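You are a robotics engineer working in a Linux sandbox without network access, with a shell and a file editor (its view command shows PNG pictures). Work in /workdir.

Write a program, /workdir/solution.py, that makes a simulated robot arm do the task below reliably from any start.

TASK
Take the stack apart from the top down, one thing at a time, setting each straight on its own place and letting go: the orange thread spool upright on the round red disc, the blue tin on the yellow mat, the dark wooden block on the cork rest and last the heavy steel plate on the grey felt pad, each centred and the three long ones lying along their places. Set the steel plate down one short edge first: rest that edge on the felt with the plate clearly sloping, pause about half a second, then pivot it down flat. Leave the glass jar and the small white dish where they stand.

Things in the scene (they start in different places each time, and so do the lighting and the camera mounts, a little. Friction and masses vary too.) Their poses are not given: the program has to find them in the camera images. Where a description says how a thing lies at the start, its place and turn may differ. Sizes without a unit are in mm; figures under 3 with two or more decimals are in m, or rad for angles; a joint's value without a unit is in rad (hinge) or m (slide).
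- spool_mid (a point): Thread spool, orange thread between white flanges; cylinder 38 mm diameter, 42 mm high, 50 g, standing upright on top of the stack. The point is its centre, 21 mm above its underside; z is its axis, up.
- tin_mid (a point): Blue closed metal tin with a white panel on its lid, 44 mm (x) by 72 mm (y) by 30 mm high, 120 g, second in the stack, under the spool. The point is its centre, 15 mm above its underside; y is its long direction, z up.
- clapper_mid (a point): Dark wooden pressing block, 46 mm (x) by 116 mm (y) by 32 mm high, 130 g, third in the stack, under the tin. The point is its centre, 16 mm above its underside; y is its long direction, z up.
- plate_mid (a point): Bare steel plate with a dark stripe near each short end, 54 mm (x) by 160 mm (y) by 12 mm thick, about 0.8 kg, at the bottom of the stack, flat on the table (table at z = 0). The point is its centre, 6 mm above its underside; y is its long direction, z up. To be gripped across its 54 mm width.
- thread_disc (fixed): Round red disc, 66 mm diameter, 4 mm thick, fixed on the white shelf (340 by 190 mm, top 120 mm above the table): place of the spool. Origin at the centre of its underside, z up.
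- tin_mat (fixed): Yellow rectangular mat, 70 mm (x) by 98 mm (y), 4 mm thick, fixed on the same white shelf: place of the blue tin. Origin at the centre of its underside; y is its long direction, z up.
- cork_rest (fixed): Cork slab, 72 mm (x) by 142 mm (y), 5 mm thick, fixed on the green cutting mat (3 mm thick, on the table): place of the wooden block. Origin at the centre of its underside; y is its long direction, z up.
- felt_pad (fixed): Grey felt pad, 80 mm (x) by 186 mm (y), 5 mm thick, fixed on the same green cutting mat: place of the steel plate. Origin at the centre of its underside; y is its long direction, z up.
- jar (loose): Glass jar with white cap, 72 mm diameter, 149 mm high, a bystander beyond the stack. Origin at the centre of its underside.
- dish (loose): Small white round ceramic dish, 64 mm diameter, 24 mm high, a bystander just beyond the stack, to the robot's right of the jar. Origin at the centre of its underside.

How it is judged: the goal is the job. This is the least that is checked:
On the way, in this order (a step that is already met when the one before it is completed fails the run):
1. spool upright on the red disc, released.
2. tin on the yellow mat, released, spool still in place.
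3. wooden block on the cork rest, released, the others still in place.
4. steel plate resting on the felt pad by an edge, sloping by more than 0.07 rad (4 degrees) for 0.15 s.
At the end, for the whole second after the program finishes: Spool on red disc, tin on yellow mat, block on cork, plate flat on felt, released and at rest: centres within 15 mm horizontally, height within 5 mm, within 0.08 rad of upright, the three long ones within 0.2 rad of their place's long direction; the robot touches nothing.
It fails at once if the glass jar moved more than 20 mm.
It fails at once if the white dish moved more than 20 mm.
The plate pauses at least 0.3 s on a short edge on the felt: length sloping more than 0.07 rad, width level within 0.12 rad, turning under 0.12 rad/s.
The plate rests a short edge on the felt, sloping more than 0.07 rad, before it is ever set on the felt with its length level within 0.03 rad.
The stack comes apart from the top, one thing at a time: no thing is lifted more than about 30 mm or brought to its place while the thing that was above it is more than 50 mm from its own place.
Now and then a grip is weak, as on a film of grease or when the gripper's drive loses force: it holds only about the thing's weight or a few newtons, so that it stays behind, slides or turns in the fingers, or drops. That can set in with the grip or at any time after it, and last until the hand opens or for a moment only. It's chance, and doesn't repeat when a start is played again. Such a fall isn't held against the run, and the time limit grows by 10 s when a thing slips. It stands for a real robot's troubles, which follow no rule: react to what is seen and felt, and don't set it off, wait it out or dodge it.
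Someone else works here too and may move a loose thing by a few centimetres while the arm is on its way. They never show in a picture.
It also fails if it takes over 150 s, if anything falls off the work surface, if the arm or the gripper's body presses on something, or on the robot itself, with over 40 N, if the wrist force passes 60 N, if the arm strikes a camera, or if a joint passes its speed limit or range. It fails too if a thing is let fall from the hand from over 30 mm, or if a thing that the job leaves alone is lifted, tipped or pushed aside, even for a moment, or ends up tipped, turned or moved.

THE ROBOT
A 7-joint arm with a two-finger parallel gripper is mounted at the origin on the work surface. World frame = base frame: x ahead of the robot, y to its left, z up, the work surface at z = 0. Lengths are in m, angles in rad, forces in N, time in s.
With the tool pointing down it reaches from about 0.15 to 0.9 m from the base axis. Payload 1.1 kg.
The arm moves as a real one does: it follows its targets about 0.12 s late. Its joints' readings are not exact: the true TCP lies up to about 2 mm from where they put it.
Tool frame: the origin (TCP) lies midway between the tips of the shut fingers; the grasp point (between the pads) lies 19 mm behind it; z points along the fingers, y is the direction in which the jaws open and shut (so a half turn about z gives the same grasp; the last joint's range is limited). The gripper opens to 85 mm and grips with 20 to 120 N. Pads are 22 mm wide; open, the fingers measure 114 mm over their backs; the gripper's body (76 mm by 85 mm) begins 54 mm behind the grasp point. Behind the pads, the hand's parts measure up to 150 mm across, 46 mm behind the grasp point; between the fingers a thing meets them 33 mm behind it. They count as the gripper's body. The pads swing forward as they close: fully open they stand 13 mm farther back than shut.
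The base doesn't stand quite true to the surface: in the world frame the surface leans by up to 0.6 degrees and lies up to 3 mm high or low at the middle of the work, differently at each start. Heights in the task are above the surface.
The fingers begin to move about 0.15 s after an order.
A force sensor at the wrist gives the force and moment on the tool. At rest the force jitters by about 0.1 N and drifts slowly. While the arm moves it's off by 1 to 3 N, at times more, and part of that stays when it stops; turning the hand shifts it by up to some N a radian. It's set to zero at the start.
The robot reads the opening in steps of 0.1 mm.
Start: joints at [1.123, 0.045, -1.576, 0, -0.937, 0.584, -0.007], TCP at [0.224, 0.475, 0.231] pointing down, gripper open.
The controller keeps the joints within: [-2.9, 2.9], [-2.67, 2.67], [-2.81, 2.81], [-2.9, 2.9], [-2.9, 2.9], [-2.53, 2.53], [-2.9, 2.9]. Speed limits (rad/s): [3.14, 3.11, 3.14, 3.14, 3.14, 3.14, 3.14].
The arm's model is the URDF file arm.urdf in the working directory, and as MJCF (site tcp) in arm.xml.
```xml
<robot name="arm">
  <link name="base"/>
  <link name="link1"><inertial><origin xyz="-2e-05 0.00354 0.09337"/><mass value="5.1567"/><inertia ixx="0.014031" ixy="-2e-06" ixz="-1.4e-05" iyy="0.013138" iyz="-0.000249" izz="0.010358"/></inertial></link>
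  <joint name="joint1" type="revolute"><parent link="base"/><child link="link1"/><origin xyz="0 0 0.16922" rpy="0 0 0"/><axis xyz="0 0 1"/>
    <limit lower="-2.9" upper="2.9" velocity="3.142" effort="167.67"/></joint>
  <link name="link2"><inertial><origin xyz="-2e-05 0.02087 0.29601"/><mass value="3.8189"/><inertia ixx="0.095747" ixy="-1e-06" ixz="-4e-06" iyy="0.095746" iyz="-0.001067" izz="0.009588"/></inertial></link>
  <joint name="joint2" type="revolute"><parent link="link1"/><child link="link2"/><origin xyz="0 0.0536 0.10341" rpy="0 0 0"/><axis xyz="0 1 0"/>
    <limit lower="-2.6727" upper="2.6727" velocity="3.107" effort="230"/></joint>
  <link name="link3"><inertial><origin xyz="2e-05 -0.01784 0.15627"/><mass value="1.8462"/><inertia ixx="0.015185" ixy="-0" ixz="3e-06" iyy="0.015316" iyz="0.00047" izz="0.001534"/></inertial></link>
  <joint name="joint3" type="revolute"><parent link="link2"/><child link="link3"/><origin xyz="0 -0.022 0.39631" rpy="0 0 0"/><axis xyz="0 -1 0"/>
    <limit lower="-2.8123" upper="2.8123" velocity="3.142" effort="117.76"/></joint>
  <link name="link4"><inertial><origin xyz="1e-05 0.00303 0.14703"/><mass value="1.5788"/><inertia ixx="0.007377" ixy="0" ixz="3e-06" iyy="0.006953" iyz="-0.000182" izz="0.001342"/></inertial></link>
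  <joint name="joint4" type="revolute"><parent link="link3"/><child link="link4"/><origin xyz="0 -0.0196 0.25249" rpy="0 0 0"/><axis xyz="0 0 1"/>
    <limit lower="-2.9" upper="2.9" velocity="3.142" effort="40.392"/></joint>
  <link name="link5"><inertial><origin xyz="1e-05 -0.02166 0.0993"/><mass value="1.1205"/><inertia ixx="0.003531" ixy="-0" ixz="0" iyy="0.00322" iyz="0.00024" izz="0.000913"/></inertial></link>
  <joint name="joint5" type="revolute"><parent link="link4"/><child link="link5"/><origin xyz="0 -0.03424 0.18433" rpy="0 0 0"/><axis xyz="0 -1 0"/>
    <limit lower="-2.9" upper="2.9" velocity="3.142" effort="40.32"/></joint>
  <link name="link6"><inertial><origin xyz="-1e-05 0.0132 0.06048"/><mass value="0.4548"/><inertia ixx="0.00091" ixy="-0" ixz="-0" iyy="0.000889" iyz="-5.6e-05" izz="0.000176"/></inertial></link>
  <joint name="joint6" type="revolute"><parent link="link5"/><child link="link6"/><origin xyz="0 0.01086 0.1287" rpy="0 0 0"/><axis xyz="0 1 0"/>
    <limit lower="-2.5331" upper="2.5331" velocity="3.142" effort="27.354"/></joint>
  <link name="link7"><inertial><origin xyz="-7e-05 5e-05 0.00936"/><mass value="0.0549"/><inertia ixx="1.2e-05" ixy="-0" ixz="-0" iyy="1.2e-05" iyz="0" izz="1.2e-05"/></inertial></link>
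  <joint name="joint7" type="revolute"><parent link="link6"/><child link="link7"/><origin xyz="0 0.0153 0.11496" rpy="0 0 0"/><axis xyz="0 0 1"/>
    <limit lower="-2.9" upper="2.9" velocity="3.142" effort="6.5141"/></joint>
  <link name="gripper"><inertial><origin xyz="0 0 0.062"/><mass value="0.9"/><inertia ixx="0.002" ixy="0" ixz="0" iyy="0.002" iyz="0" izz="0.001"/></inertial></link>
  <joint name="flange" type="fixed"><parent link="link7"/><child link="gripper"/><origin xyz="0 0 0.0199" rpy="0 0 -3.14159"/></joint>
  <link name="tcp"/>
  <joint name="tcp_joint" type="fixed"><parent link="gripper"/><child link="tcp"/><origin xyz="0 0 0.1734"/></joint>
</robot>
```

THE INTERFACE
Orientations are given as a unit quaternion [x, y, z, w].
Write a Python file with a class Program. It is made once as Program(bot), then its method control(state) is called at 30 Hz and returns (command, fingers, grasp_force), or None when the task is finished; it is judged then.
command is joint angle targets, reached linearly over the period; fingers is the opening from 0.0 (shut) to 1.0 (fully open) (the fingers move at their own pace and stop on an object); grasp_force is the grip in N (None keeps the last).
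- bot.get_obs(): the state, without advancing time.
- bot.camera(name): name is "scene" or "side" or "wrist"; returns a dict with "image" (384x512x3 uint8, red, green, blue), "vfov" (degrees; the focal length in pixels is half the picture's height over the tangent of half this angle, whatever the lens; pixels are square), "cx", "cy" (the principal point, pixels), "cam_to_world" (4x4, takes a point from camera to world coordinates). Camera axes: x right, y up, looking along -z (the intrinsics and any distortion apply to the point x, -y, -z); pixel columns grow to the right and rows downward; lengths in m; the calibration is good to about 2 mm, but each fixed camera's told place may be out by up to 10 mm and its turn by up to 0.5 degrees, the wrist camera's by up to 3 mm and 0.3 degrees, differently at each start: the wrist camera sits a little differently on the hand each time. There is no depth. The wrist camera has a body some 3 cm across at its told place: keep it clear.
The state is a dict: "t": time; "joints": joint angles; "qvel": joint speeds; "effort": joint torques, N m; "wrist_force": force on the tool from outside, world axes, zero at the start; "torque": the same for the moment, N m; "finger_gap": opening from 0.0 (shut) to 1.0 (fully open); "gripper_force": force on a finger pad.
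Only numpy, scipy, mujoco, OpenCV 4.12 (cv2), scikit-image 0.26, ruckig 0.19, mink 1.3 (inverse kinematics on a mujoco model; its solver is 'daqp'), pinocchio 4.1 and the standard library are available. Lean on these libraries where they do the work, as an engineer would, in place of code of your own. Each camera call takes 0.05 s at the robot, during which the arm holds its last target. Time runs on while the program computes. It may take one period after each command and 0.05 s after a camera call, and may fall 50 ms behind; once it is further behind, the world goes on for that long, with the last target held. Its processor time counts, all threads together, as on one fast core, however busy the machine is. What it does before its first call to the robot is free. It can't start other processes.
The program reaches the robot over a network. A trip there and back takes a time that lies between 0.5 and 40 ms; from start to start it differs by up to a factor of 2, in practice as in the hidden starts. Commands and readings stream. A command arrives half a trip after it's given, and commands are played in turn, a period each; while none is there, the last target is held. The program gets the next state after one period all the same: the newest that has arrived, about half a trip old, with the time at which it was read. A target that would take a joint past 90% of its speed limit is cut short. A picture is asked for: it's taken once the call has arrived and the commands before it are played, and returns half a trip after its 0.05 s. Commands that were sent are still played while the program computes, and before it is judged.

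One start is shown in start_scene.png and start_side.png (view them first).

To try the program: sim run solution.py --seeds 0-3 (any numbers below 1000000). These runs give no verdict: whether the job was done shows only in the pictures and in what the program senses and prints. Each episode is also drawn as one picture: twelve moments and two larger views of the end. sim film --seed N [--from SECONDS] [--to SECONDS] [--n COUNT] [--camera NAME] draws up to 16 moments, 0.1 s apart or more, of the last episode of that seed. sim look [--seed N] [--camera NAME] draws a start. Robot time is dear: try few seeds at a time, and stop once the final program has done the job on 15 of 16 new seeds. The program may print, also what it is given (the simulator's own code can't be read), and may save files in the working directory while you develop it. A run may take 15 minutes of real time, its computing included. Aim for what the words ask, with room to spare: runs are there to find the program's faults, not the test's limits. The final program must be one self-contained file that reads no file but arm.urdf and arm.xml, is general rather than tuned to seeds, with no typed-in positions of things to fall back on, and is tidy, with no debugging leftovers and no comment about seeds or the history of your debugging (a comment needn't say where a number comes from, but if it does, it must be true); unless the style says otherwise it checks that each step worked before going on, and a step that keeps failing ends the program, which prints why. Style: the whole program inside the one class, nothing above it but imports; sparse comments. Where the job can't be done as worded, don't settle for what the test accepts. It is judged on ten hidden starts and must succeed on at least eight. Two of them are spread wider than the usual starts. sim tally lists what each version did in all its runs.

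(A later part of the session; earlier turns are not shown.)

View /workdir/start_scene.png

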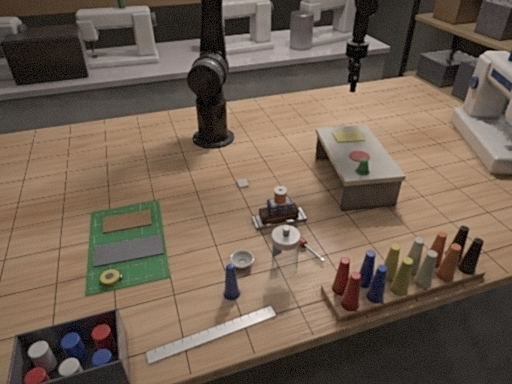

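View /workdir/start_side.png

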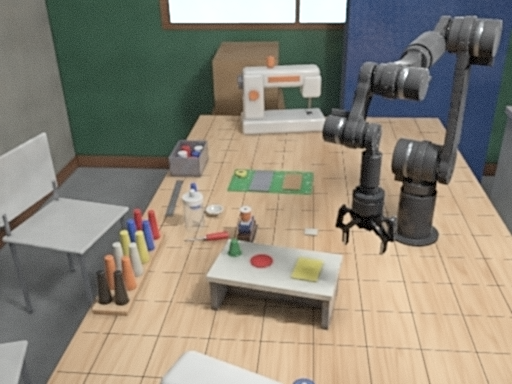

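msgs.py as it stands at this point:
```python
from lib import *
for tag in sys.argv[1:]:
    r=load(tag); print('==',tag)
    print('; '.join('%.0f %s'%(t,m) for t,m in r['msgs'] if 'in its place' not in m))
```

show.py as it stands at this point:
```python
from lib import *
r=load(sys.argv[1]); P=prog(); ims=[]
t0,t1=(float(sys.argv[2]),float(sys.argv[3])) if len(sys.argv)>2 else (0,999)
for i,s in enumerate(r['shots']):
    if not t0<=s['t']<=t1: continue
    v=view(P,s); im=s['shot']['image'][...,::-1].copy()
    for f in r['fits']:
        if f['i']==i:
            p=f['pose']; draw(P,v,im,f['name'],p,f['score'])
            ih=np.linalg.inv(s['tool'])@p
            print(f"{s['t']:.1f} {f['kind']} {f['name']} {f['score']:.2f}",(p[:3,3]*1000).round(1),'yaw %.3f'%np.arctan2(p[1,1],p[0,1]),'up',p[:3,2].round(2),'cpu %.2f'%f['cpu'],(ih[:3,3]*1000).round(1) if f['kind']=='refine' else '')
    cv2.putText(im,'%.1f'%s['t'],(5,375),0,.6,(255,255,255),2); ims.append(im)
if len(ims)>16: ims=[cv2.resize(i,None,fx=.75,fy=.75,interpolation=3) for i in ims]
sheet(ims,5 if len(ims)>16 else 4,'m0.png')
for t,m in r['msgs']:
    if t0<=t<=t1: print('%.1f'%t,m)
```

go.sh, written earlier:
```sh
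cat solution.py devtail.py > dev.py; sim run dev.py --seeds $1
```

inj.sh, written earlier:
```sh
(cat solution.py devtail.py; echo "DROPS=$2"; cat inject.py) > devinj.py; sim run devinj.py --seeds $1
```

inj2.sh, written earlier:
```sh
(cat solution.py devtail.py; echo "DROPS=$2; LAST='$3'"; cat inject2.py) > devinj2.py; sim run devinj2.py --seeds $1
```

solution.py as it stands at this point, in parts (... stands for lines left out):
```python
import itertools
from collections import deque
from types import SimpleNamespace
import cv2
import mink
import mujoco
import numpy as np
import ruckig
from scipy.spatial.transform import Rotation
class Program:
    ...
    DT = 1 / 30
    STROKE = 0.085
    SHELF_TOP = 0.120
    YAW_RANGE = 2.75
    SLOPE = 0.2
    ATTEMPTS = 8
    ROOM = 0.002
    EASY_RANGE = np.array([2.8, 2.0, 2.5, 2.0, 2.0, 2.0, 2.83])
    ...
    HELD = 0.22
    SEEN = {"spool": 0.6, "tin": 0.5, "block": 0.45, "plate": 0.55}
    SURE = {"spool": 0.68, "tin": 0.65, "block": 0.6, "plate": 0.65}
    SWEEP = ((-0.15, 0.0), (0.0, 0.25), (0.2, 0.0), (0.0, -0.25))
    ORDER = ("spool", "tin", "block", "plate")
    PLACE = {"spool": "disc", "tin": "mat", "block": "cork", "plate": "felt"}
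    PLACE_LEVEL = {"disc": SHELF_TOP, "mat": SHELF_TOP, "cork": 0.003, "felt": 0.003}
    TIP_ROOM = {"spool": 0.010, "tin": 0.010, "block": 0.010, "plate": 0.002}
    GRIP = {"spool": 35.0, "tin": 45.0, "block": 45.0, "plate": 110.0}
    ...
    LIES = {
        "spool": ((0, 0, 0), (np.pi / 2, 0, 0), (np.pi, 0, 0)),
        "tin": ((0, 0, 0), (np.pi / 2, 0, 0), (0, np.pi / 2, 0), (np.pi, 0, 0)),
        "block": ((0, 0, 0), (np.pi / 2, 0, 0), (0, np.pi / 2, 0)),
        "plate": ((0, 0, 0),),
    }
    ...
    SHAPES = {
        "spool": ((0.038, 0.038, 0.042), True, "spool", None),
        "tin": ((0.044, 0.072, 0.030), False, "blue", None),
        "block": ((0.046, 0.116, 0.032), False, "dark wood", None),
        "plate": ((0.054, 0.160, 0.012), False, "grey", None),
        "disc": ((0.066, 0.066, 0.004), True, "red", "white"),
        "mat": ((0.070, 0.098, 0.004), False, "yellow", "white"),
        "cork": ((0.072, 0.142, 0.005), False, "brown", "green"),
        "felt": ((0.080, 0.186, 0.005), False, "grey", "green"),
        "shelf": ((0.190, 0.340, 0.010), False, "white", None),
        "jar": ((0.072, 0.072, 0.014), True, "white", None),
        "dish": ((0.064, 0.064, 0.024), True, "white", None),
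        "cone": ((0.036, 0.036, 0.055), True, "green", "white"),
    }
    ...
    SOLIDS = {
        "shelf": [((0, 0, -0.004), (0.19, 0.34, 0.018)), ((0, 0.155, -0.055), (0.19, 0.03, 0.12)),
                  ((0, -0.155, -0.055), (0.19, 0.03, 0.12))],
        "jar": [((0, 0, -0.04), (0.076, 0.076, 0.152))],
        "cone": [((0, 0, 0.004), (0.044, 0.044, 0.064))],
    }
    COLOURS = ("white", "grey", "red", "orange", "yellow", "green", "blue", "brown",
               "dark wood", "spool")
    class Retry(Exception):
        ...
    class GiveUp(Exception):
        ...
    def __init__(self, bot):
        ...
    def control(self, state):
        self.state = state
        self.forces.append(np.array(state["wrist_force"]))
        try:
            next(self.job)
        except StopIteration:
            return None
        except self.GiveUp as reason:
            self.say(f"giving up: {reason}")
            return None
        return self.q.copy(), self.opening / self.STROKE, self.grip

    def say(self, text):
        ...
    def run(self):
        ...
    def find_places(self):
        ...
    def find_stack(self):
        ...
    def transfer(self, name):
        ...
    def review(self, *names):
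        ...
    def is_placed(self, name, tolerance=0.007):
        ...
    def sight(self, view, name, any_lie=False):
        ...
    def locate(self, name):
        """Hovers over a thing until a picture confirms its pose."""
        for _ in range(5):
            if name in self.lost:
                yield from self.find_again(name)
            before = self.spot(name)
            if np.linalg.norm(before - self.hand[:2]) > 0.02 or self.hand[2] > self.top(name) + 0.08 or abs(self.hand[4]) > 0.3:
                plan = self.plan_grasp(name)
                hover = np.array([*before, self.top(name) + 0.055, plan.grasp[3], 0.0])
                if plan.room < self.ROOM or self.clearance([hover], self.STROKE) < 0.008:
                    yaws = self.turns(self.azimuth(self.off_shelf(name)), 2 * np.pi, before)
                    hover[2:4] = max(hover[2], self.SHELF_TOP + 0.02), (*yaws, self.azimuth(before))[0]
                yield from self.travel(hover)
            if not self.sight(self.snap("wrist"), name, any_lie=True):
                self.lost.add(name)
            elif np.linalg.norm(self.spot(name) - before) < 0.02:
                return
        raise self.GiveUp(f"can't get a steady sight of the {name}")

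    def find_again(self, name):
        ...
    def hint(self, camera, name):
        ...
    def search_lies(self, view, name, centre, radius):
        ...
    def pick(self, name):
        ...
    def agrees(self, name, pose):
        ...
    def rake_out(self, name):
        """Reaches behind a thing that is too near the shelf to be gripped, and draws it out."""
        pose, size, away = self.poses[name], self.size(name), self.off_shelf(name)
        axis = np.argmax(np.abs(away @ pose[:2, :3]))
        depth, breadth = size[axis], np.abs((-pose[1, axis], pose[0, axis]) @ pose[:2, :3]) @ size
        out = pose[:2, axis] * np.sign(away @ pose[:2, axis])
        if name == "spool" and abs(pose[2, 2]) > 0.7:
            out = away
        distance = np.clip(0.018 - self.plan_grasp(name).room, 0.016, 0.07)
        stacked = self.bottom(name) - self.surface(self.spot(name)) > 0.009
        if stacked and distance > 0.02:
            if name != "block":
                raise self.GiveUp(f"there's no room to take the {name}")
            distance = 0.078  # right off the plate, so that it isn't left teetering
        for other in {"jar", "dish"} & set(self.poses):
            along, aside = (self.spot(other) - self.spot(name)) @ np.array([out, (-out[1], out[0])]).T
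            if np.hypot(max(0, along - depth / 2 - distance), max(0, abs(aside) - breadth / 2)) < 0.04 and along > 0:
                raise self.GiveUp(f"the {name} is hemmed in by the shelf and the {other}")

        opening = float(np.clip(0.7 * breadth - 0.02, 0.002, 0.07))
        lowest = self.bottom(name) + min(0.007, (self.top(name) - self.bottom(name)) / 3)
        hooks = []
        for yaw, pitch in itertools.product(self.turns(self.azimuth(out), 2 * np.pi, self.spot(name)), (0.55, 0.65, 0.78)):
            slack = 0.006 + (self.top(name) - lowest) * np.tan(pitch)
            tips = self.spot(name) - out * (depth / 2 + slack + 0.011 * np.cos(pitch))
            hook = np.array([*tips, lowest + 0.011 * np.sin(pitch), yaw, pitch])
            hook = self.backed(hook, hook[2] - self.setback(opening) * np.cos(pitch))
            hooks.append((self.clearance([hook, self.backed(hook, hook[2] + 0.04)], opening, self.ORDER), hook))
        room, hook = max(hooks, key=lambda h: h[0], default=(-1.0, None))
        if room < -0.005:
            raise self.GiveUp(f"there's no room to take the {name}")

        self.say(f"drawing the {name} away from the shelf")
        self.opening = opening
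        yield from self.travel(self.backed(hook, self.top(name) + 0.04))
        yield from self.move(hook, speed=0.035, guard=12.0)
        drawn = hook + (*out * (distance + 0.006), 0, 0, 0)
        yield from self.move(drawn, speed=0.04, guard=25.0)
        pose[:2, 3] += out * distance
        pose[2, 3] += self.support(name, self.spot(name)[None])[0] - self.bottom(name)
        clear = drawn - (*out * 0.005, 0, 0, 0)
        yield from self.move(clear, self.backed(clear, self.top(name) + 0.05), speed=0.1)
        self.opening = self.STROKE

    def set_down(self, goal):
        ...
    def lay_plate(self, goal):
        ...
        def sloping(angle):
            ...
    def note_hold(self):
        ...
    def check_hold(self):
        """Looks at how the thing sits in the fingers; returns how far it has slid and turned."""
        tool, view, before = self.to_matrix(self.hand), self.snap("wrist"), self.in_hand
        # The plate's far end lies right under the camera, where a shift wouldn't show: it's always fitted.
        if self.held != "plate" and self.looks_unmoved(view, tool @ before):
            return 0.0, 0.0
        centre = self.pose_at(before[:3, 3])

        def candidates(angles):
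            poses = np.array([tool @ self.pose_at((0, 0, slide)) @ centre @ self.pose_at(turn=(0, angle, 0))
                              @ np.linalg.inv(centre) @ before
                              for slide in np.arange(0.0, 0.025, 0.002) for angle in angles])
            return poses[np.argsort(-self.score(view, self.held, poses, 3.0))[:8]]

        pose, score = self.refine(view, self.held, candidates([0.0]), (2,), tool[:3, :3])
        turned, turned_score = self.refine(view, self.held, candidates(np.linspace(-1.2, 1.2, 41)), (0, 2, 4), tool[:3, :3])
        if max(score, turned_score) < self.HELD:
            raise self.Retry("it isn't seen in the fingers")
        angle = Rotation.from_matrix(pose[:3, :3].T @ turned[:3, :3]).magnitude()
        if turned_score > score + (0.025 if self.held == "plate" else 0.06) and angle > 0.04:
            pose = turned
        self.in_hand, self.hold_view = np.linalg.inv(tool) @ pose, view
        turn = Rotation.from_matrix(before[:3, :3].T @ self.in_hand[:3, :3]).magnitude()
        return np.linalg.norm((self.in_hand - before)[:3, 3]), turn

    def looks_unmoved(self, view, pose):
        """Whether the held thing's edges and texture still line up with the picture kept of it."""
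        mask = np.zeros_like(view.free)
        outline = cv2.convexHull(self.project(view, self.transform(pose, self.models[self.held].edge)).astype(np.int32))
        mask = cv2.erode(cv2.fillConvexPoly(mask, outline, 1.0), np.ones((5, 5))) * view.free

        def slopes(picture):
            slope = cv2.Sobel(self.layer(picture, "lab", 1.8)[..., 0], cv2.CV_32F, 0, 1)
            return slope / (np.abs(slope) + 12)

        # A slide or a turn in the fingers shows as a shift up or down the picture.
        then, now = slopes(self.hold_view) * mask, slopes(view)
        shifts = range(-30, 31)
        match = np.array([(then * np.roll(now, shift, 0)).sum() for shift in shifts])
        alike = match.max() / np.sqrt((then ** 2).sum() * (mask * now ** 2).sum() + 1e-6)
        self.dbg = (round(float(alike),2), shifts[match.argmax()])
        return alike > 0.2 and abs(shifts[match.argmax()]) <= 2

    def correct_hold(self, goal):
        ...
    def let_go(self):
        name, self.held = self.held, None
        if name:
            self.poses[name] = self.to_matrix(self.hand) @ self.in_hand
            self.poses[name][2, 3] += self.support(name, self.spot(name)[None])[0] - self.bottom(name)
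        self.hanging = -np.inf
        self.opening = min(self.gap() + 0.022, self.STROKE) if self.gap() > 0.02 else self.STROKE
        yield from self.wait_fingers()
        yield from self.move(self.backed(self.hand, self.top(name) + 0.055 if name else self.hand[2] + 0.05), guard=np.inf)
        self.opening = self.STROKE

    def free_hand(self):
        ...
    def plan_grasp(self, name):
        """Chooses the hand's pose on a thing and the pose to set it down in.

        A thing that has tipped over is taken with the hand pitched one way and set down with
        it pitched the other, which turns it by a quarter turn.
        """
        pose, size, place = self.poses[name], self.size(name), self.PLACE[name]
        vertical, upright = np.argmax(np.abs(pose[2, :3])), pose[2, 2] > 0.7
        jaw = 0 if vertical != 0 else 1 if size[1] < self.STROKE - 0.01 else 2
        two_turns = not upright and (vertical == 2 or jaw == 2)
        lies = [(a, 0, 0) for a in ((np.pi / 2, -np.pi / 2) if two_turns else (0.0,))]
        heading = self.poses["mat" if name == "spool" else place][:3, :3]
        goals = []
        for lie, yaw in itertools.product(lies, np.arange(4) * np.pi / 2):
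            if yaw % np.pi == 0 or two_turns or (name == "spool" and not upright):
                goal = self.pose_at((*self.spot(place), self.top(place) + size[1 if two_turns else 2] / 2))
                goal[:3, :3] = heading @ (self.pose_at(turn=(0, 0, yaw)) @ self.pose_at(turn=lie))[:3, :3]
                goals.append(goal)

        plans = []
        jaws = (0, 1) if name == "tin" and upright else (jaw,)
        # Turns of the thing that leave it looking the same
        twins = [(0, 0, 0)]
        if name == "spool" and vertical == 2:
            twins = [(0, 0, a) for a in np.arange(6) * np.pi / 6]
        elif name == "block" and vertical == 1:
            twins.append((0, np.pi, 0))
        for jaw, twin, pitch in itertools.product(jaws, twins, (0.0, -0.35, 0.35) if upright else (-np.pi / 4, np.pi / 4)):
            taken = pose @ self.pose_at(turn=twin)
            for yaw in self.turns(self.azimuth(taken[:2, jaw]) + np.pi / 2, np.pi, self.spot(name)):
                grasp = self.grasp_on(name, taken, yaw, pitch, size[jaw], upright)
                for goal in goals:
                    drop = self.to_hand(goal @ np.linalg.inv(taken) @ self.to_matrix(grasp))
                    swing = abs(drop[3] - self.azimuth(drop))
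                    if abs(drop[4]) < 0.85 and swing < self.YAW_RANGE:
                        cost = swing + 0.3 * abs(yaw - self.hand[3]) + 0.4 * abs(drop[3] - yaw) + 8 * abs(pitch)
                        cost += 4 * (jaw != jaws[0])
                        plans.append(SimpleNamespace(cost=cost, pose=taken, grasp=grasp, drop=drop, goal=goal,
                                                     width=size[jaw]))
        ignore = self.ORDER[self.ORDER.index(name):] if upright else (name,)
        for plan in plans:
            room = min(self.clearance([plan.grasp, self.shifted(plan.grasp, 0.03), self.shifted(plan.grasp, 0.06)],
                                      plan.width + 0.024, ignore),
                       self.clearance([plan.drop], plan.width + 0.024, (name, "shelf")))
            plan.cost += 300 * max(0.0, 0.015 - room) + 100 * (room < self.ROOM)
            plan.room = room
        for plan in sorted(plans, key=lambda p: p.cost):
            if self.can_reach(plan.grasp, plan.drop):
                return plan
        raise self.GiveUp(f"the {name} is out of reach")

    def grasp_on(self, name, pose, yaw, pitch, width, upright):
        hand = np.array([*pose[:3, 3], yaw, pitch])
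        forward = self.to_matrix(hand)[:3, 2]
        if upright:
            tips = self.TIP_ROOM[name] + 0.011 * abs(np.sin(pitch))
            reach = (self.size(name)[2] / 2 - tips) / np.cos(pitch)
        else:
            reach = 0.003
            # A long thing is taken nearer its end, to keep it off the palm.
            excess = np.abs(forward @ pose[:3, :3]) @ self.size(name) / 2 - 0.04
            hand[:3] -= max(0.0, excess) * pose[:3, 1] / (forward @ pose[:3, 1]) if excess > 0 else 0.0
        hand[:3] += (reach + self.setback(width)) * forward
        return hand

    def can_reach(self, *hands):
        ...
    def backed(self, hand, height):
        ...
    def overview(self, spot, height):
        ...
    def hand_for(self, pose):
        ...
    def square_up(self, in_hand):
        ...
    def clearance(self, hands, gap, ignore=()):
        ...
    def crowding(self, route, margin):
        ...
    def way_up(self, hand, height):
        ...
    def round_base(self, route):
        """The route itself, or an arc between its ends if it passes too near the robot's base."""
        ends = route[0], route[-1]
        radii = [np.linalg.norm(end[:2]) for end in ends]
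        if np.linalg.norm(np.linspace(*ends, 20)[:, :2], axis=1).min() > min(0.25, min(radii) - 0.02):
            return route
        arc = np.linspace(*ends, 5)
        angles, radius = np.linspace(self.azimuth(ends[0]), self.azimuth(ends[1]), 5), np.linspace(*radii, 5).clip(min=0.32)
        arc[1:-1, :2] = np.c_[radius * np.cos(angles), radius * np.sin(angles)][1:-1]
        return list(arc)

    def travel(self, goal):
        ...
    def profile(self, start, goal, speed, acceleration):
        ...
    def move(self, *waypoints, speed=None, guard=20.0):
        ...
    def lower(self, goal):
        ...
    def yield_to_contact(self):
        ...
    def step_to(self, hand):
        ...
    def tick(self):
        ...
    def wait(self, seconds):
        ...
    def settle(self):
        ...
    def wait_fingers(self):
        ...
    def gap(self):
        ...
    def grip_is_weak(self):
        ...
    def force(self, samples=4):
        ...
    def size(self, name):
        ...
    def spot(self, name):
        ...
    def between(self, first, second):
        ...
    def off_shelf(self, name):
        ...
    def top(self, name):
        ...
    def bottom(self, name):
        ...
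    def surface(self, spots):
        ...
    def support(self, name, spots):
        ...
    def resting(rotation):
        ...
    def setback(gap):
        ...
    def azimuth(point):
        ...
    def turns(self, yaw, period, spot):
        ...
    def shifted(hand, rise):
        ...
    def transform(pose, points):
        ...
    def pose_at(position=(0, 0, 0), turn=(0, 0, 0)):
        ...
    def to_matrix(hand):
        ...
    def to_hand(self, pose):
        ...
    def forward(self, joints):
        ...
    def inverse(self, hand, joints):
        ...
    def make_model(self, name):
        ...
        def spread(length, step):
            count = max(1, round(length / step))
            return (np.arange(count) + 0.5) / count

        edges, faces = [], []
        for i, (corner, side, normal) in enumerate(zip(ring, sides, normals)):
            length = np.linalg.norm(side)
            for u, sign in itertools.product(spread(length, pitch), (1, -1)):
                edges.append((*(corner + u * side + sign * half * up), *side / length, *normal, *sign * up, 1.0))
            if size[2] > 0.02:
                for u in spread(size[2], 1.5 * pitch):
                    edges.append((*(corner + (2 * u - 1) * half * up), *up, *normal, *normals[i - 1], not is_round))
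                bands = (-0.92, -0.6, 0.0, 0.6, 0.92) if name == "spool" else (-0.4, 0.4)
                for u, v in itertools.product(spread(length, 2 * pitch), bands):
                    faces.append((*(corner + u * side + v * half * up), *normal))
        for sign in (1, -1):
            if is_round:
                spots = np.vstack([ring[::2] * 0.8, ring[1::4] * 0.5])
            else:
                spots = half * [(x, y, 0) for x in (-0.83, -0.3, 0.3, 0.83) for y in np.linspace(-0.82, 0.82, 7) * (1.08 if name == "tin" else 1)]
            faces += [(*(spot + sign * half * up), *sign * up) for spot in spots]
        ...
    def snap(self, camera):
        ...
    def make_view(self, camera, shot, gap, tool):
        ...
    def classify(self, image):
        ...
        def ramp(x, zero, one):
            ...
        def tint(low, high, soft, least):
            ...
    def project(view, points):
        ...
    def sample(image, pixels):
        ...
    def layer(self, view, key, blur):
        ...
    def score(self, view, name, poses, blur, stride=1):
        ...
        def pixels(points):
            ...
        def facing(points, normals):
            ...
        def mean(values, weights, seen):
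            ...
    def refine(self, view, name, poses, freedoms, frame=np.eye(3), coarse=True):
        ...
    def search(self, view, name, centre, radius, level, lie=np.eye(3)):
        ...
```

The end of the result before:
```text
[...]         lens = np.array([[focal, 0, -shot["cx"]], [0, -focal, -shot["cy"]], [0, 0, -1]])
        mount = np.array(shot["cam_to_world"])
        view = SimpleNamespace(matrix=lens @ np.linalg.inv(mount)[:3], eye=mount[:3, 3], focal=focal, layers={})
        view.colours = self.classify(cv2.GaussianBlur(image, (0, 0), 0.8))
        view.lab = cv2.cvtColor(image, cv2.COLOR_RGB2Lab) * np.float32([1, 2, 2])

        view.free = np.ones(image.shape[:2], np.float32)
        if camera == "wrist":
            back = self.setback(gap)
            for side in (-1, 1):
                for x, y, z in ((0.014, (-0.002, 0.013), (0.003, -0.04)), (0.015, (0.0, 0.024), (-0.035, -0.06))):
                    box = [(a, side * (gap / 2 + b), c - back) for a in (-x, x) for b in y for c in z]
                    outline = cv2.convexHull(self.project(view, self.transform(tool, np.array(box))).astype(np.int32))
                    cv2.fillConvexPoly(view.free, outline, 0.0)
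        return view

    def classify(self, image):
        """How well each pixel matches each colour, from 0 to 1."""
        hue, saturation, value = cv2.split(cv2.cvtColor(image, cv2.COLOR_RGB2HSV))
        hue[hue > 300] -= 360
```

```bash
cd /workdir && sed -n 1000,1200p solution.py; cat go.sh devtail.py; awk 'length>120{print FILENAME": "NR": "length}' solution.py; sim tally
```

```text
        hue[hue > 300] -= 360

        def ramp(x, zero, one):
            return ((x - zero) / (one - zero)).clip(0, 1)

        def tint(low, high, soft, least):
            return ramp(hue, low - soft, low) * ramp(hue, high + soft, high) * ramp(saturation, least / 2, least)

        grey = ramp(saturation, 0.24, 0.13)
        white, orange = ramp(saturation, 0.26, 0.15) * ramp(value, 0.28, 0.45), tint(12, 23, 5, 0.3) * ramp(saturation, 0.34, 0.48)
        return [white, grey * ramp(value, 0.08, 0.16),
                tint(-15, 8, 8, 0.3), orange, tint(38, 65, 6, 0.27), tint(95, 160, 30, 0.16), tint(200, 245, 25, 0.25),
                tint(15, 34, 12, 0.22), tint(6, 21, 5, 0.17) * ramp(value, 0.85, 0.62) * ramp(saturation, 0.6, 0.45),
                np.maximum(white, orange)]

    @staticmethod
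    def project(view, points):
        pixels = points @ view.matrix[:, :3].T + view.matrix[:, 3]
        return pixels[..., :2] / pixels[..., 2:].clip(min=1e-3)

    @staticmethod
    def sample(image, pixels):
        return cv2.remap(image, pixels.astype(np.float32), None, cv2.INTER_LINEAR)

    def layer(self, view, key, blur):
        if (key, blur) not in view.layers:
            image = view.lab if key == "lab" else view.colours[key]
            view.layers[key, blur] = cv2.GaussianBlur(image, (0, 0), blur)
        return view.layers[key, blur]

    def score(self, view, name, poses, blur, stride=1):
        """How well a model at each pose explains the picture: face colours, outline and edges."""
        model = self.models[name]
        size, _, colour, around = self.SHAPES[name]
        matrices = (view.matrix @ poses).astype(np.float32)
        eyes = np.einsum("nji,nj->ni", poses[:, :3, :3], view.eye - poses[:, :3, 3]).astype(np.float32)

        def pixels(points):
            p = matrices[:, :, :3] @ points.T + matrices[:, :, 3:]
            return (p[:, :2] / p[:, 2:].clip(min=1e-3)).transpose(0, 2, 1)

        def facing(points, normals):
            return eyes @ normals.T - (points * normals).sum(1)

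        def mean(values, weights, seen):
            return (values * weights * seen).sum(1) / ((weights * (0.3 + 0.7 * seen)).sum(1) + 1e-6)

        spots, paint = pixels(model.face[::stride]), model.paint[::stride]
        match = np.empty(spots.shape[:2], np.float32)
        for index in np.unique(paint):
            match[:, paint == index] = self.sample(view.colours[index], spots[:, paint == index])
        weights = facing(model.face[::stride], model.normal[::stride]).clip(min=0)
        seen = self.sample(view.free, spots)
        faces = mean(match, weights, seen)
        thread, flanges = (mean(match, weights * (paint == self.COLOURS.index(c)), seen) for c in ("orange", "white"))

        points = model.edge[::stride]
        spots = pixels(points)
        along = pixels(points + 0.001 * model.tangent[::stride]) - spots
        length = np.hypot(along[..., 0], along[..., 1]) + 1e-6
        out = along[..., ::-1] * np.float32([1, -1]) / length[..., None]
        out *= np.sign(((spots - pixels(np.zeros((1, 3), np.float32))) * out).sum(-1))[..., None] * blur
        left, right = (facing(points, n[::stride]) > 0 for n in (model.left, model.right))
        outline = (left ^ right) * length
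        seen = self.sample(view.free, spots)

        lab = self.layer(view, "lab", blur)
        contrast = np.linalg.norm(self.sample(lab, spots + out) - self.sample(lab, spots - out), axis=-1)
        edges = mean(contrast / (contrast + 10), outline + (left & right) * model.crease[::stride] * length, seen)
        if model.marks.size:
            shade = self.layer(view, "lab", blur / 2)[..., 0].copy()
            shades = self.sample(shade, pixels(model.marks.reshape(-1, 3))).reshape(len(poses), *model.marks.shape[:2])
            depth = (1 - shades[..., 0] / (shades[..., 1:].min(-1) + 1)).clip(min=0)
            marks = mean(depth / (depth + 0.12), np.ones_like(depth), self.sample(view.free, pixels(model.marks[:, 0])))
            if poses[0, 2, 2] > 0.3 or name == "plate":
                return 0.25 * faces + 0.3 * marks + 0.6 * edges
            # A spool that isn't upright is known by its thread, and its top end by the hole.
            if poses[0, 2, 2] < -0.7:
                return 0.25 * faces + 0.2 * thread + 0.6 * edges
            top_shows = eyes[:, 2] - size[2] / 2 > 0.1 * np.linalg.norm(eyes, axis=1)
            return thread * (0.35 + 0.3 * flanges) + 0.6 * edges + 0.2 * top_shows * (marks - 0.3)
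        own = self.layer(view, self.COLOURS.index(colour), blur)
        if around:
            beyond = self.sample(self.layer(view, self.COLOURS.index(around), blur), spots + 2 * out)
        else:
            beyond = 1 - self.sample(own, spots + 2 * out)
        border = mean(self.sample(own, spots - 2 * out) * beyond, outline, seen)
        return 0.3 * faces + 0.25 * border + 0.6 * edges

    def refine(self, view, name, poses, freedoms, frame=np.eye(3), coarse=True):
        """Climbs from each pose along some of a frame's six freedoms; returns the best and its score."""
        moves = np.zeros((2 * len(freedoms) ** 2 + 1, 6))
        moves[:, freedoms] = [m for m in itertools.product((0, -1, 1), repeat=len(freedoms)) if np.count_nonzero(m) < 3]
        pixel = np.linalg.norm(view.eye - poses[0, :3, 3]) / view.focal
        moves *= [pixel] * 3 + [2 * pixel / self.size(name).max()] * 3
        for blur, step, rounds, keep in ((3.0, 3.0, 3, 3), (1.8, 1.5, 4, 1), (1.0, 0.7, 6, 1), (1.0, 0.3, 4, 1))[0 if coarse else 1:]:
            turns = frame @ Rotation.from_rotvec(step * moves[:, 3:]).as_matrix() @ frame.T
            for _ in range(rounds):
                trials = np.repeat(poses[:, None], len(moves), 1)
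                trials[..., :3, :3] = turns @ trials[..., :3, :3]
                trials[..., :3, 3] += step * moves[:, :3] @ frame.T
                scores = self.score(view, name, trials.reshape(-1, 4, 4), blur).reshape(len(poses), -1)
                poses = trials[np.arange(len(poses)), scores.argmax(1)]
                if not scores.argmax(1).any():
                    break
            poses = poses[np.argsort(-scores.max(1))[:keep]]
        return poses[0], scores.max()

    def search(self, view, name, centre, radius, level, lie=np.eye(3)):
        """The best pose of a model lying on a level (None: on whatever is there) within a radius, and its score."""
        size, is_round, colour, around = self.SHAPES[name]
        step = min(size[:2]) / 7
        axis = np.arange(-radius, radius + step, step)
        grid = np.stack(np.meshgrid(axis, axis), -1)
        spots = grid.reshape(-1, 2) + centre
        levels = self.support(name, spots) if level is None else np.full(len(spots), level)
        upright = abs(lie[2, 2]) > 0.7
        height = np.abs(lie[2]) @ size
        if name == "spool" and not upright:
            colour = "orange"

        # Only spots of roughly the right colour are tried.
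        pixels = self.project(view, np.c_[spots, levels + height]).reshape(grid.shape)
        promise = cv2.blur(self.sample(view.colours[self.COLOURS.index(colour)], pixels), (7, 7))
        if around:
            promise *= cv2.blur(self.sample(view.colours[self.COLOURS.index(around)], pixels), (17, 17))
        promise = (promise * (np.linalg.norm(grid, axis=-1) <= radius)).ravel()
        yaws = np.zeros(1) if is_round and upright else np.arange(0, np.pi if upright else 2 * np.pi, np.pi / 16)
        budget = 5000 if radius < 0.1 else 24000
        chosen = np.argsort(-promise)[:min(budget // len(yaws), max(20, np.count_nonzero(promise > 0.05)))]
        poses = np.tile(np.eye(4), (len(chosen), len(yaws), 1, 1))
        poses[..., :3, :3] = Rotation.from_rotvec(np.outer(yaws, (0, 0, 1))).as_matrix() @ lie
        poses[..., :3, 3] = np.c_[spots, levels + height / 2][chosen, None]
        poses = poses.reshape(-1, 4, 4)
        pixel = np.linalg.norm(view.eye - poses[0, :3, 3]) / view.focal
        scores = self.score(view, name, poses, float(np.clip(round(0.5 * step / pixel), 1, 6)), stride=3)

        starts = []
        for _ in range(4):
            leaders = np.argsort(-scores)[:4]
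            starts += list(leaders)
            scores[np.linalg.norm(poses[:, :2, 3] - poses[leaders[0], :2, 3], axis=1) < 3 * step] = 0.0
        freedoms = (0, 1) if is_round and upright else (0, 1, 5)
        pose, score = self.refine(view, name, poses[starts], freedoms)

        # Parallel edges close by make false peaks: try a fine grid around the first find.
        shifts = np.array(list(itertools.product(np.linspace(-2.4, 2.4, 21) * step, repeat=2)))
        poses = np.tile(pose, (len(shifts), 1, 1))
        poses[:, :2, 3] += shifts
        leaders = np.argsort(-self.score(view, name, poses, 1.8))[:4]
        fits = [(pose, score), self.refine(view, name, poses[leaders], freedoms, coarse=False)]
        if not upright:
            end_for_end = pose.copy()
            end_for_end[:2, :3] *= -1
            fits.append(self.refine(view, name, end_for_end[None], freedoms, coarse=False))
        return max(fits, key=lambda fit: fit[1])
cat solution.py devtail.py > dev.py; sim run dev.py --seeds $1

import pickle, time, os
Base = Program
class Program(Base):
    def __init__(s, bot):
        s.log=[]; s.shots=[]; s.fits=[]; s.msgs=[]; s.depth=0; s.dbg=None
        super().__init__(bot)
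    def make_view(s,camera,shot,gap,tool):
        v=super().make_view(camera,shot,gap,tool); v.idx=len(s.shots)
        s.shots.append(dict(camera=camera,shot=shot,gap=gap,tool=tool,t=s.state['t'])); return v
    def search(s,view,name,*a,**k):
        s.depth+=1; t=time.process_time(); r=super().search(view,name,*a,**k); s.depth-=1
        s.fits.append(dict(i=view.idx,name=name,pose=r[0].copy(),score=r[1],kind='search',a=a,k=k,poses={n:p.copy() for n,p in s.poses.items()},cpu=time.process_time()-t)); return r
    def refine(s,view,name,*a,**k):
        t=time.process_time(); r=super().refine(view,name,*a,**k)
        if not s.depth: s.fits.append(dict(i=view.idx,name=name,pose=r[0].copy(),score=r[1],kind='refine',a=a,k=k,cpu=time.process_time()-t))
        return r
    def check_hold(s):
        r=super().check_hold(); s.msgs.append((s.state['t'],f'hold {s.dbg if s.held!="plate" else s.held} {r[0]*1e3:.1f} {r[1]:.2f}'))
        if r[0]>.002 or r[1]>.01: s.say(f'hold {s.held} {s.dbg} slid {r[0]*1e3:.1f} turn {r[1]:.2f}')
        return r
    def lower(s,g):
        r=yield from super().lower(g); s.msgs.append((s.state['t'],f'lower miss {r*1e3:.1f}')); return r
    def is_placed(s,n,*a):
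        r=super().is_placed(n,*a); d=(s.spot(n)-s.spot(s.PLACE[n]))*1e3
        if np.linalg.norm(d)<40: s.msgs.append((s.state['t'],f'placed? {n} {r} off {d.round(1)} ang {s.poses[n][:3,1]@s.poses[s.PLACE[n]][:3,0]:.3f}'))
        return r
    def say(s,t):
        s.msgs.append((s.state['t'],t)); super().say(t)
    def control(s,st):
        try: r=super().control(st)
        except Exception:
            import traceback; print(traceback.format_exc()); r=None
        s.log.append((st,s.hand.copy(),s.q.copy(),s.opening,s.held))
        if r is None or len(s.log)%150==0:
            if not hasattr(s,'tag'):
                s.tag='%d'%(s.shots[0]['shot']['cam_to_world'][0,3]*1e6%1e5); print('tag',s.tag)
            pickle.dump(dict(log=s.log,shots=s.shots,fits=s.fits,msgs=s.msgs),open(f'd/r_{s.tag}.pk','wb'))
        return r
solution.py: 255: 128
solution.py: 379: 123
solution.py: 461: 124
solution.py: 505: 123
solution.py: 554: 123
solution.py: 682: 124
solution.py: 949: 146
solution.py: 1009: 131
solution.py: 1095: 134
versions 1-1: 2 runs
version 2, probe1.py: 6 runs, on seeds 0-5; peak wrist force 1 N, highest fall 0 mm, largest shift of a thing to be left alone 0 mm
version 3, dev.py: 2 runs, on seeds 0-1; peak wrist force 1 N, highest fall 0 mm, largest shift of a thing to be left alone 0 mm
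version 4, dev.py: 2 runs, on seeds 0-1; peak wrist force 29 N, highest fall 2 mm, largest shift of a thing to be left alone 0 mm
version 5, dev.py: 4 runs, on seeds 0,2-4; peak wrist force 26 N, highest fall 0 mm, largest shift of a thing to be left alone 0 mm
version 6, dev.py: 4 runs, on seeds 5-8; peak wrist force 29 N, highest fall 14 mm, largest shift of a thing to be left alone 0 mm
version 7, dev.py: 4 runs, on seeds 5,7,9-10; peak wrist force 19 N, highest fall 0 mm, largest shift of a thing to be left alone 0 mm
version 8, dev.py: 3 runs, on seeds 9,129,132; peak wrist force 24 N, highest fall 2 mm, largest shift of a thing to be left alone 0 mm
version 9, devinj.py: 3 runs, on seeds 11-13; peak wrist force 28 N, highest fall 127 mm, largest shift of a thing to be left alone 11 mm
version 10, devinj2.py: 2 runs, on seeds 14-15; peak wrist force 10 N, highest fall 58 mm, largest shift of a thing to be left alone 0 mm
version 11, devinj2.py: 1 runs, on seeds 16; peak wrist force 11 N, highest fall 57 mm, largest shift of a thing to be left alone 0 mm
version 12, devinj2.py: 1 runs, on seeds 15; peak wrist force 10 N, highest fall 62 mm, largest shift of a thing to be left alone 0 mm
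version 13, devinj2.py: 1 runs, on seeds 16; peak wrist force 15 N, highest fall 57 mm, largest shift of a thing to be left alone 0 mm
The program as it stands hasn't run.
```

```bash
cd /workdir && cp solution.py sol_prev.py && python - <<'E'
s=open('solution.py').read()
def rep(a,b):
    global s
    assert s.count(a)==1,(s.count(a),a)
    s=s.replace(a,b)
rep("        self.dbg = (round(float(alike),2), shifts[match.argmax()])\n","")
rep("        except self.GiveUp as reason:\n","        except (self.Retry, self.GiveUp) as reason:\n")
rep("""            if np.linalg.norm(before - self.hand[:2]) > 0.02 or self.hand[2] > self.top(name) + 0.08 or abs(self.hand[4]) > 0.3:
""","""            over = np.linalg.norm(before - self.hand[:2]) <= 0.02 and self.hand[2] <= self.top(name) + 0.08
            if not over or abs(self.hand[4]) > 0.3:
""")
rep("""        for yaw, pitch in itertools.product(self.turns(self.azimuth(out), 2 * np.pi, self.spot(name)), (0.55, 0.65, 0.78)):
""","""        yaws = self.turns(self.azimuth(out), 2 * np.pi, self.spot(name))
        for yaw, pitch in itertools.product(yaws, (0.55, 0.65, 0.78)):
""")
rep("""        turned, turned_score = self.refine(view, self.held, candidates(np.linspace(-1.2, 1.2, 41)), (0, 2, 4), tool[:3, :3])
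""","""        starts = candidates(np.linspace(-1.2, 1.2, 41))
        turned, turned_score = self.refine(view, self.held, starts, (0, 2, 4), tool[:3, :3])
""")
rep("""        yield from self.move(self.backed(self.hand, self.top(name) + 0.055 if name else self.hand[2] + 0.05), guard=np.inf)
""","""        height = self.top(name) + 0.055 if name else self.hand[2] + 0.05
        yield from self.move(self.backed(self.hand, height), guard=np.inf)
""")
rep("""        for jaw, twin, pitch in itertools.product(jaws, twins, (0.0, -0.35, 0.35) if upright else (-np.pi / 4, np.pi / 4)):
""","""        pitches = (0.0, -0.35, 0.35) if upright else (-np.pi / 4, np.pi / 4)
        for jaw, twin, pitch in itertools.product(jaws, twins, pitches):
""")
rep("""        angles, radius = np.linspace(self.azimuth(ends[0]), self.azimuth(ends[1]), 5), np.linspace(*radii, 5).clip(min=0.32)
""","""        angles = np.linspace(self.azimuth(ends[0]), self.azimuth(ends[1]), 5)
        radius = np.linspace(*radii, 5).clip(min=0.32)
""")
rep("""                spots = half * [(x, y, 0) for x in (-0.83, -0.3, 0.3, 0.83) for y in np.linspace(-0.82, 0.82, 7) * (1.08 if name == "tin" else 1)]
""","""                rows = np.linspace(-0.82, 0.82, 7) * (1.08 if name == "tin" else 1)
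                spots = half * [(x, y, 0) for x in (-0.83, -0.3, 0.3, 0.83) for y in rows]
""")
rep("""        white, orange = ramp(saturation, 0.26, 0.15) * ramp(value, 0.28, 0.45), tint(12, 23, 5, 0.3) * ramp(saturation, 0.34, 0.48)
""","""        white = ramp(saturation, 0.26, 0.15) * ramp(value, 0.28, 0.45)
        orange = tint(12, 23, 5, 0.3) * ramp(saturation, 0.34, 0.48)
""")
rep("""        for blur, step, rounds, keep in ((3.0, 3.0, 3, 3), (1.8, 1.5, 4, 1), (1.0, 0.7, 6, 1), (1.0, 0.3, 4, 1))[0 if coarse else 1:]:
""","""        stages = (3.0, 3.0, 3, 3), (1.8, 1.5, 4, 1), (1.0, 0.7, 6, 1), (1.0, 0.3, 4, 1)
        for blur, step, rounds, keep in stages[0 if coarse else 1:]:
""")
rep("""            hand[:3] -= max(0.0, excess) * pose[:3, 1] / (forward @ pose[:3, 1]) if excess > 0 else 0.0
""","""            if excess > 0:
                hand[:3] -= excess * pose[:3, 1] / (forward @ pose[:3, 1])
""")
open('solution.py','w').write(s)
E
awk 'length>120' solution.py; python -m pyflakes solution.py 2>&1 | head; python - <<'E'
import re
s=open('/workdir/solution.py').read()
for n in re.findall(r'def (\w+)',s)+re.findall(r'^    ([A-Z_]+) =',s,re.M):
    if len(re.findall(r'\b'+n+r'\b',s))<2: print('unused',n)
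E
cat inj.sh inj2.sh; ls *.py
```

```text
unused __init__
(cat solution.py devtail.py; echo "DROPS=$2"; cat inject.py) > devinj.py; sim run devinj.py --seeds $1
(cat solution.py devtail.py; echo "DROPS=$2; LAST='$3'"; cat inject2.py) > devinj2.py; sim run devinj2.py --seeds $1
dev.py
devinj.py
devinj2.py
devtail.py
inject.py
inject2.py
lib.py
lk.py
lk2.py
msgs.py
probe0.py
probe1.py
show.py
sol_prev.py
solution.py
t1.py
t2.py
t3.py
t4.py
t4r.py
t5.py
t6.py
t7.py
t8.py
tr.py
v1.py
v2.py
v3.py
```

```bash
cd /workdir && cat > inject3.py <<'E'

Base3 = Program
class Program(Base3):
    def nudge(s,name,ang):
        d=0.035*np.array([np.cos(ang),np.sin(ang)])
        s.poses[name][:2,3]+=d
        s.poses[name][:3,:3]=s.pose_at(turn=(0,0,0.3))[:3,:3]@s.poses[name][:3,:3]
        s.say(f'belief of {name} nudged')
    def pick(s,name):
        if not hasattr(s,'nd'): s.nd=set()
        if name not in s.nd:
            s.nd.add(name); s.nudge(name,dict(spool=1.,tin=3.,block=4.,plate=5.5)[name])
        return (yield from super().pick(name))
E
cat solution.py devtail.py inject3.py > devinj3.py; sim run devinj3.py --seeds 17; sh inj2.sh 15 "dict(spool=0)" spool
```

```text
seed 17: ran (89.51 s, 0.79 s of it while the program computed)
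  peaks (forces smoothed over 0.04 s; joint_speed as a share of its limit): {'wrist_N': 13.52, 'joint_speed': 0.47}
  printed:
    tag 26172
    [ 14.8 s] belief of spool nudged
    [ 16.6 s] the spool has moved
    [ 27.4 s] the spool is in its place
    [ 29.5 s] belief of tin nudged
    [ 31.6 s] the tin has moved
    [ 39.1 s] hold tin None slid 2.8 turn 0.07
    [ 42.9 s] the tin is in its place
    [ 48.0 s] belief of block nudged
    [ 50.2 s] the block has moved
    [ 61.3 s] the block is in its place
    [ 64.0 s] belief of plate nudged
    [ 66.3 s] the plate has moved
    [ 82.7 s] the plate is in its place
    [ 88.0 s] done
seed 17 drawn, picture: /workdir/pics/film_36_17.png
1 run
seed 15: ran (54.98 s, 0.82 s of it while the program computed)
  peaks (forces smoothed over 0.04 s; joint_speed as a share of its limit): {'wrist_N': 9.73, 'joint_speed': 0.64}
  printed:
    tag 12231
    [ 22.1 s] INJECT tumble spool
    [ 22.9 s] spool: injected
    [ 30.1 s] drawing the spool away from the shelf
    [ 48.0 s] hold spool None slid 2.8 turn 0.00
    [ 53.6 s] the spool is in its place
    [ 53.6 s] giving up: test over
seed 15 drawn, picture: /workdir/pics/film_37_15.png
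1 run
```

View /workdir/pics/film_36_17.png

View /workdir/pics/film_37_15.png

```bash
cd /workdir && python msgs.py 26172 12231; python show.py 12231 52 55
```

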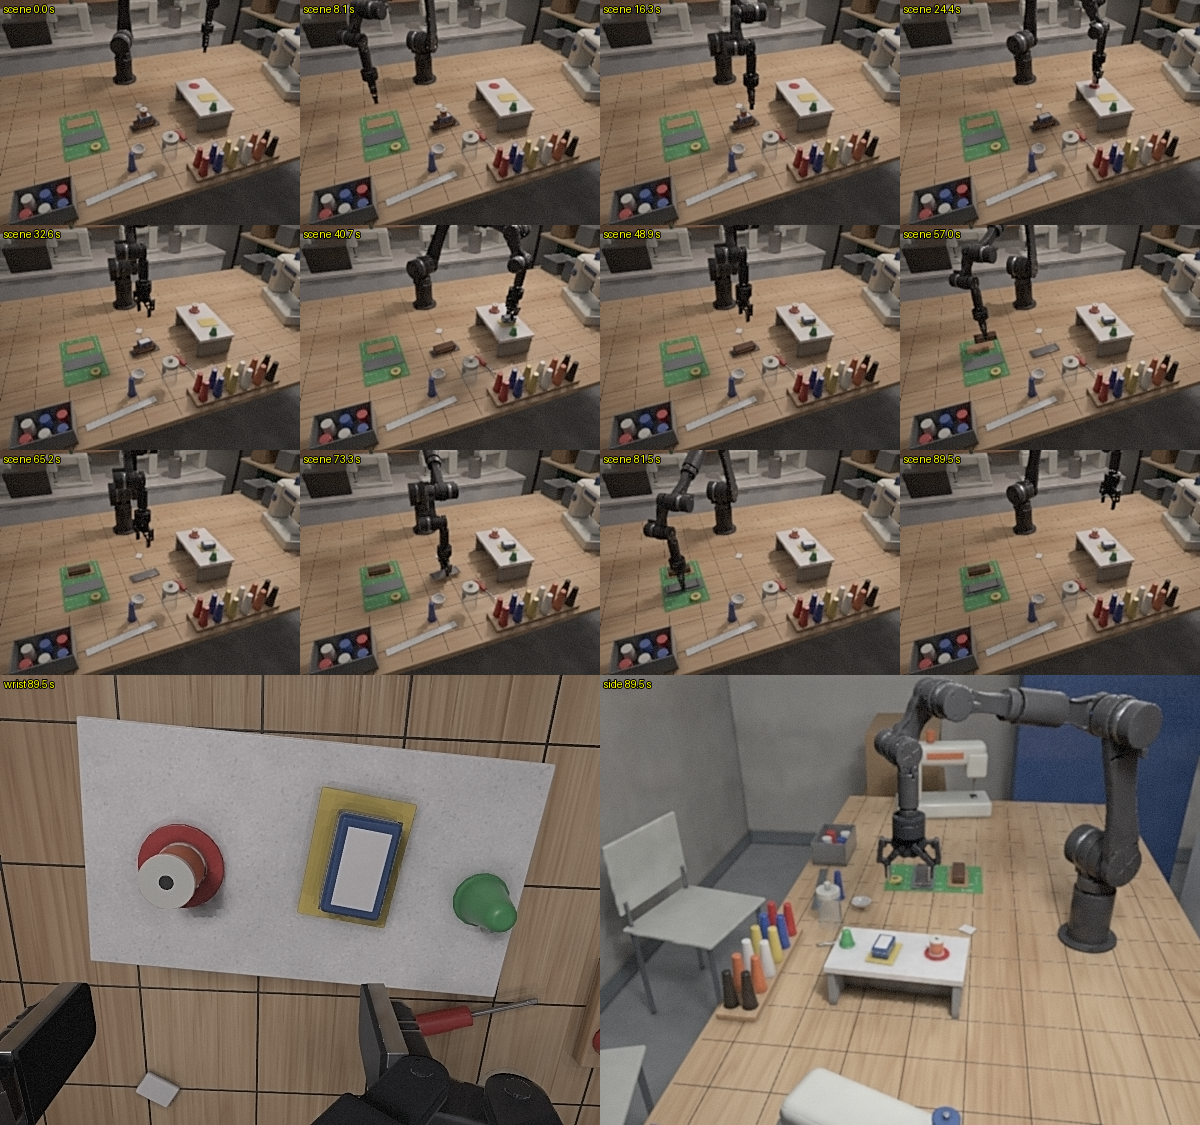

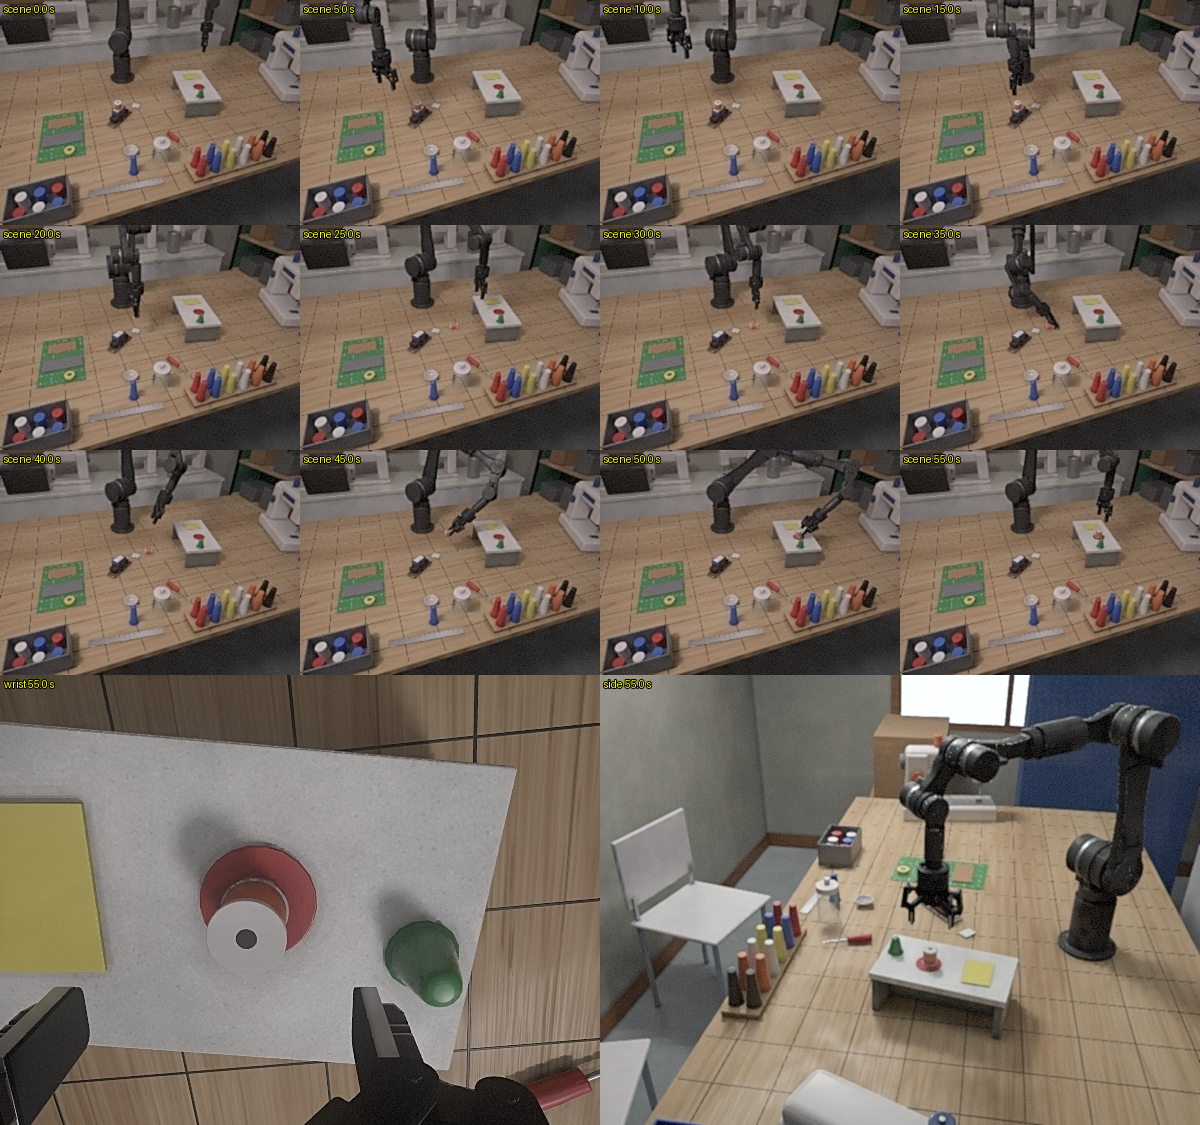

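```text
== 26172
15 belief of spool nudged; 17 the spool has moved; 21 hold None 0.0 0.00; 24 hold None 0.0 0.00; 26 lower miss -0.1; 27 placed? spool True off [0.9 0.4] ang -0.034; 30 belief of tin nudged; 32 the tin has moved; 36 hold None 0.0 0.00; 39 hold None 2.8 0.07; 39 hold tin None slid 2.8 turn 0.07; 42 lower miss 3.2; 43 placed? tin True off [0.4 1.3] ang -0.000; 44 placed? spool True off [1.7 1.6] ang -0.034; 44 placed? tin True off [ 1.1 -0. ] ang -0.000; 48 belief of block nudged; 50 the block has moved; 55 hold None 0.0 0.00; 58 hold None 0.0 0.00; 60 lower miss 0.4; 61 placed? block True off [-0.4 -1.5] ang 0.000; 64 belief of plate nudged; 66 the plate has moved; 71 lower miss -0.9; 73 hold plate 1.2 0.00; 76 hold plate 0.9 0.00; 79 lower miss -4.8; 79 hold plate 0.0 0.00; 83 placed? plate True off [-0.9 -0.1] ang 0.002; 84 placed? block True off [-1.5 -1.9] ang -0.006; 84 placed? plate True off [-0.9 -1.5] ang 0.004; 88 placed? spool True off [1.1 1.4] ang -0.034; 88 placed? tin True off [ 0.6 -0.1] ang -0.007; 88 done
== 12231
19 hold None 0.0 0.00; 22 INJECT tumble spool; 23 spool: injected; 30 drawing the spool away from the shelf; 44 hold None 0.0 0.00; 48 hold None 2.8 0.00; 48 hold spool None slid 2.8 turn 0.00; 50 lower miss 0.2; 54 placed? spool True off [-2.3 -3. ] ang 0.171; 54 giving up: test over
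53.6 search spool 0.70 [443.8 343.5 146.2] yaw 1.464 up [-0.  0.  1.] cpu 0.04 
53.6 refine spool 0.70 [443.8 343.5 146.2] yaw 1.432 up [-0.  0.  1.] cpu 0.01 [-3.3 -2.  76. ]
53.6 placed? spool True off [-2.3 -3. ] ang 0.171
53.6 the spool is in its place
53.6 giving up: test over
```

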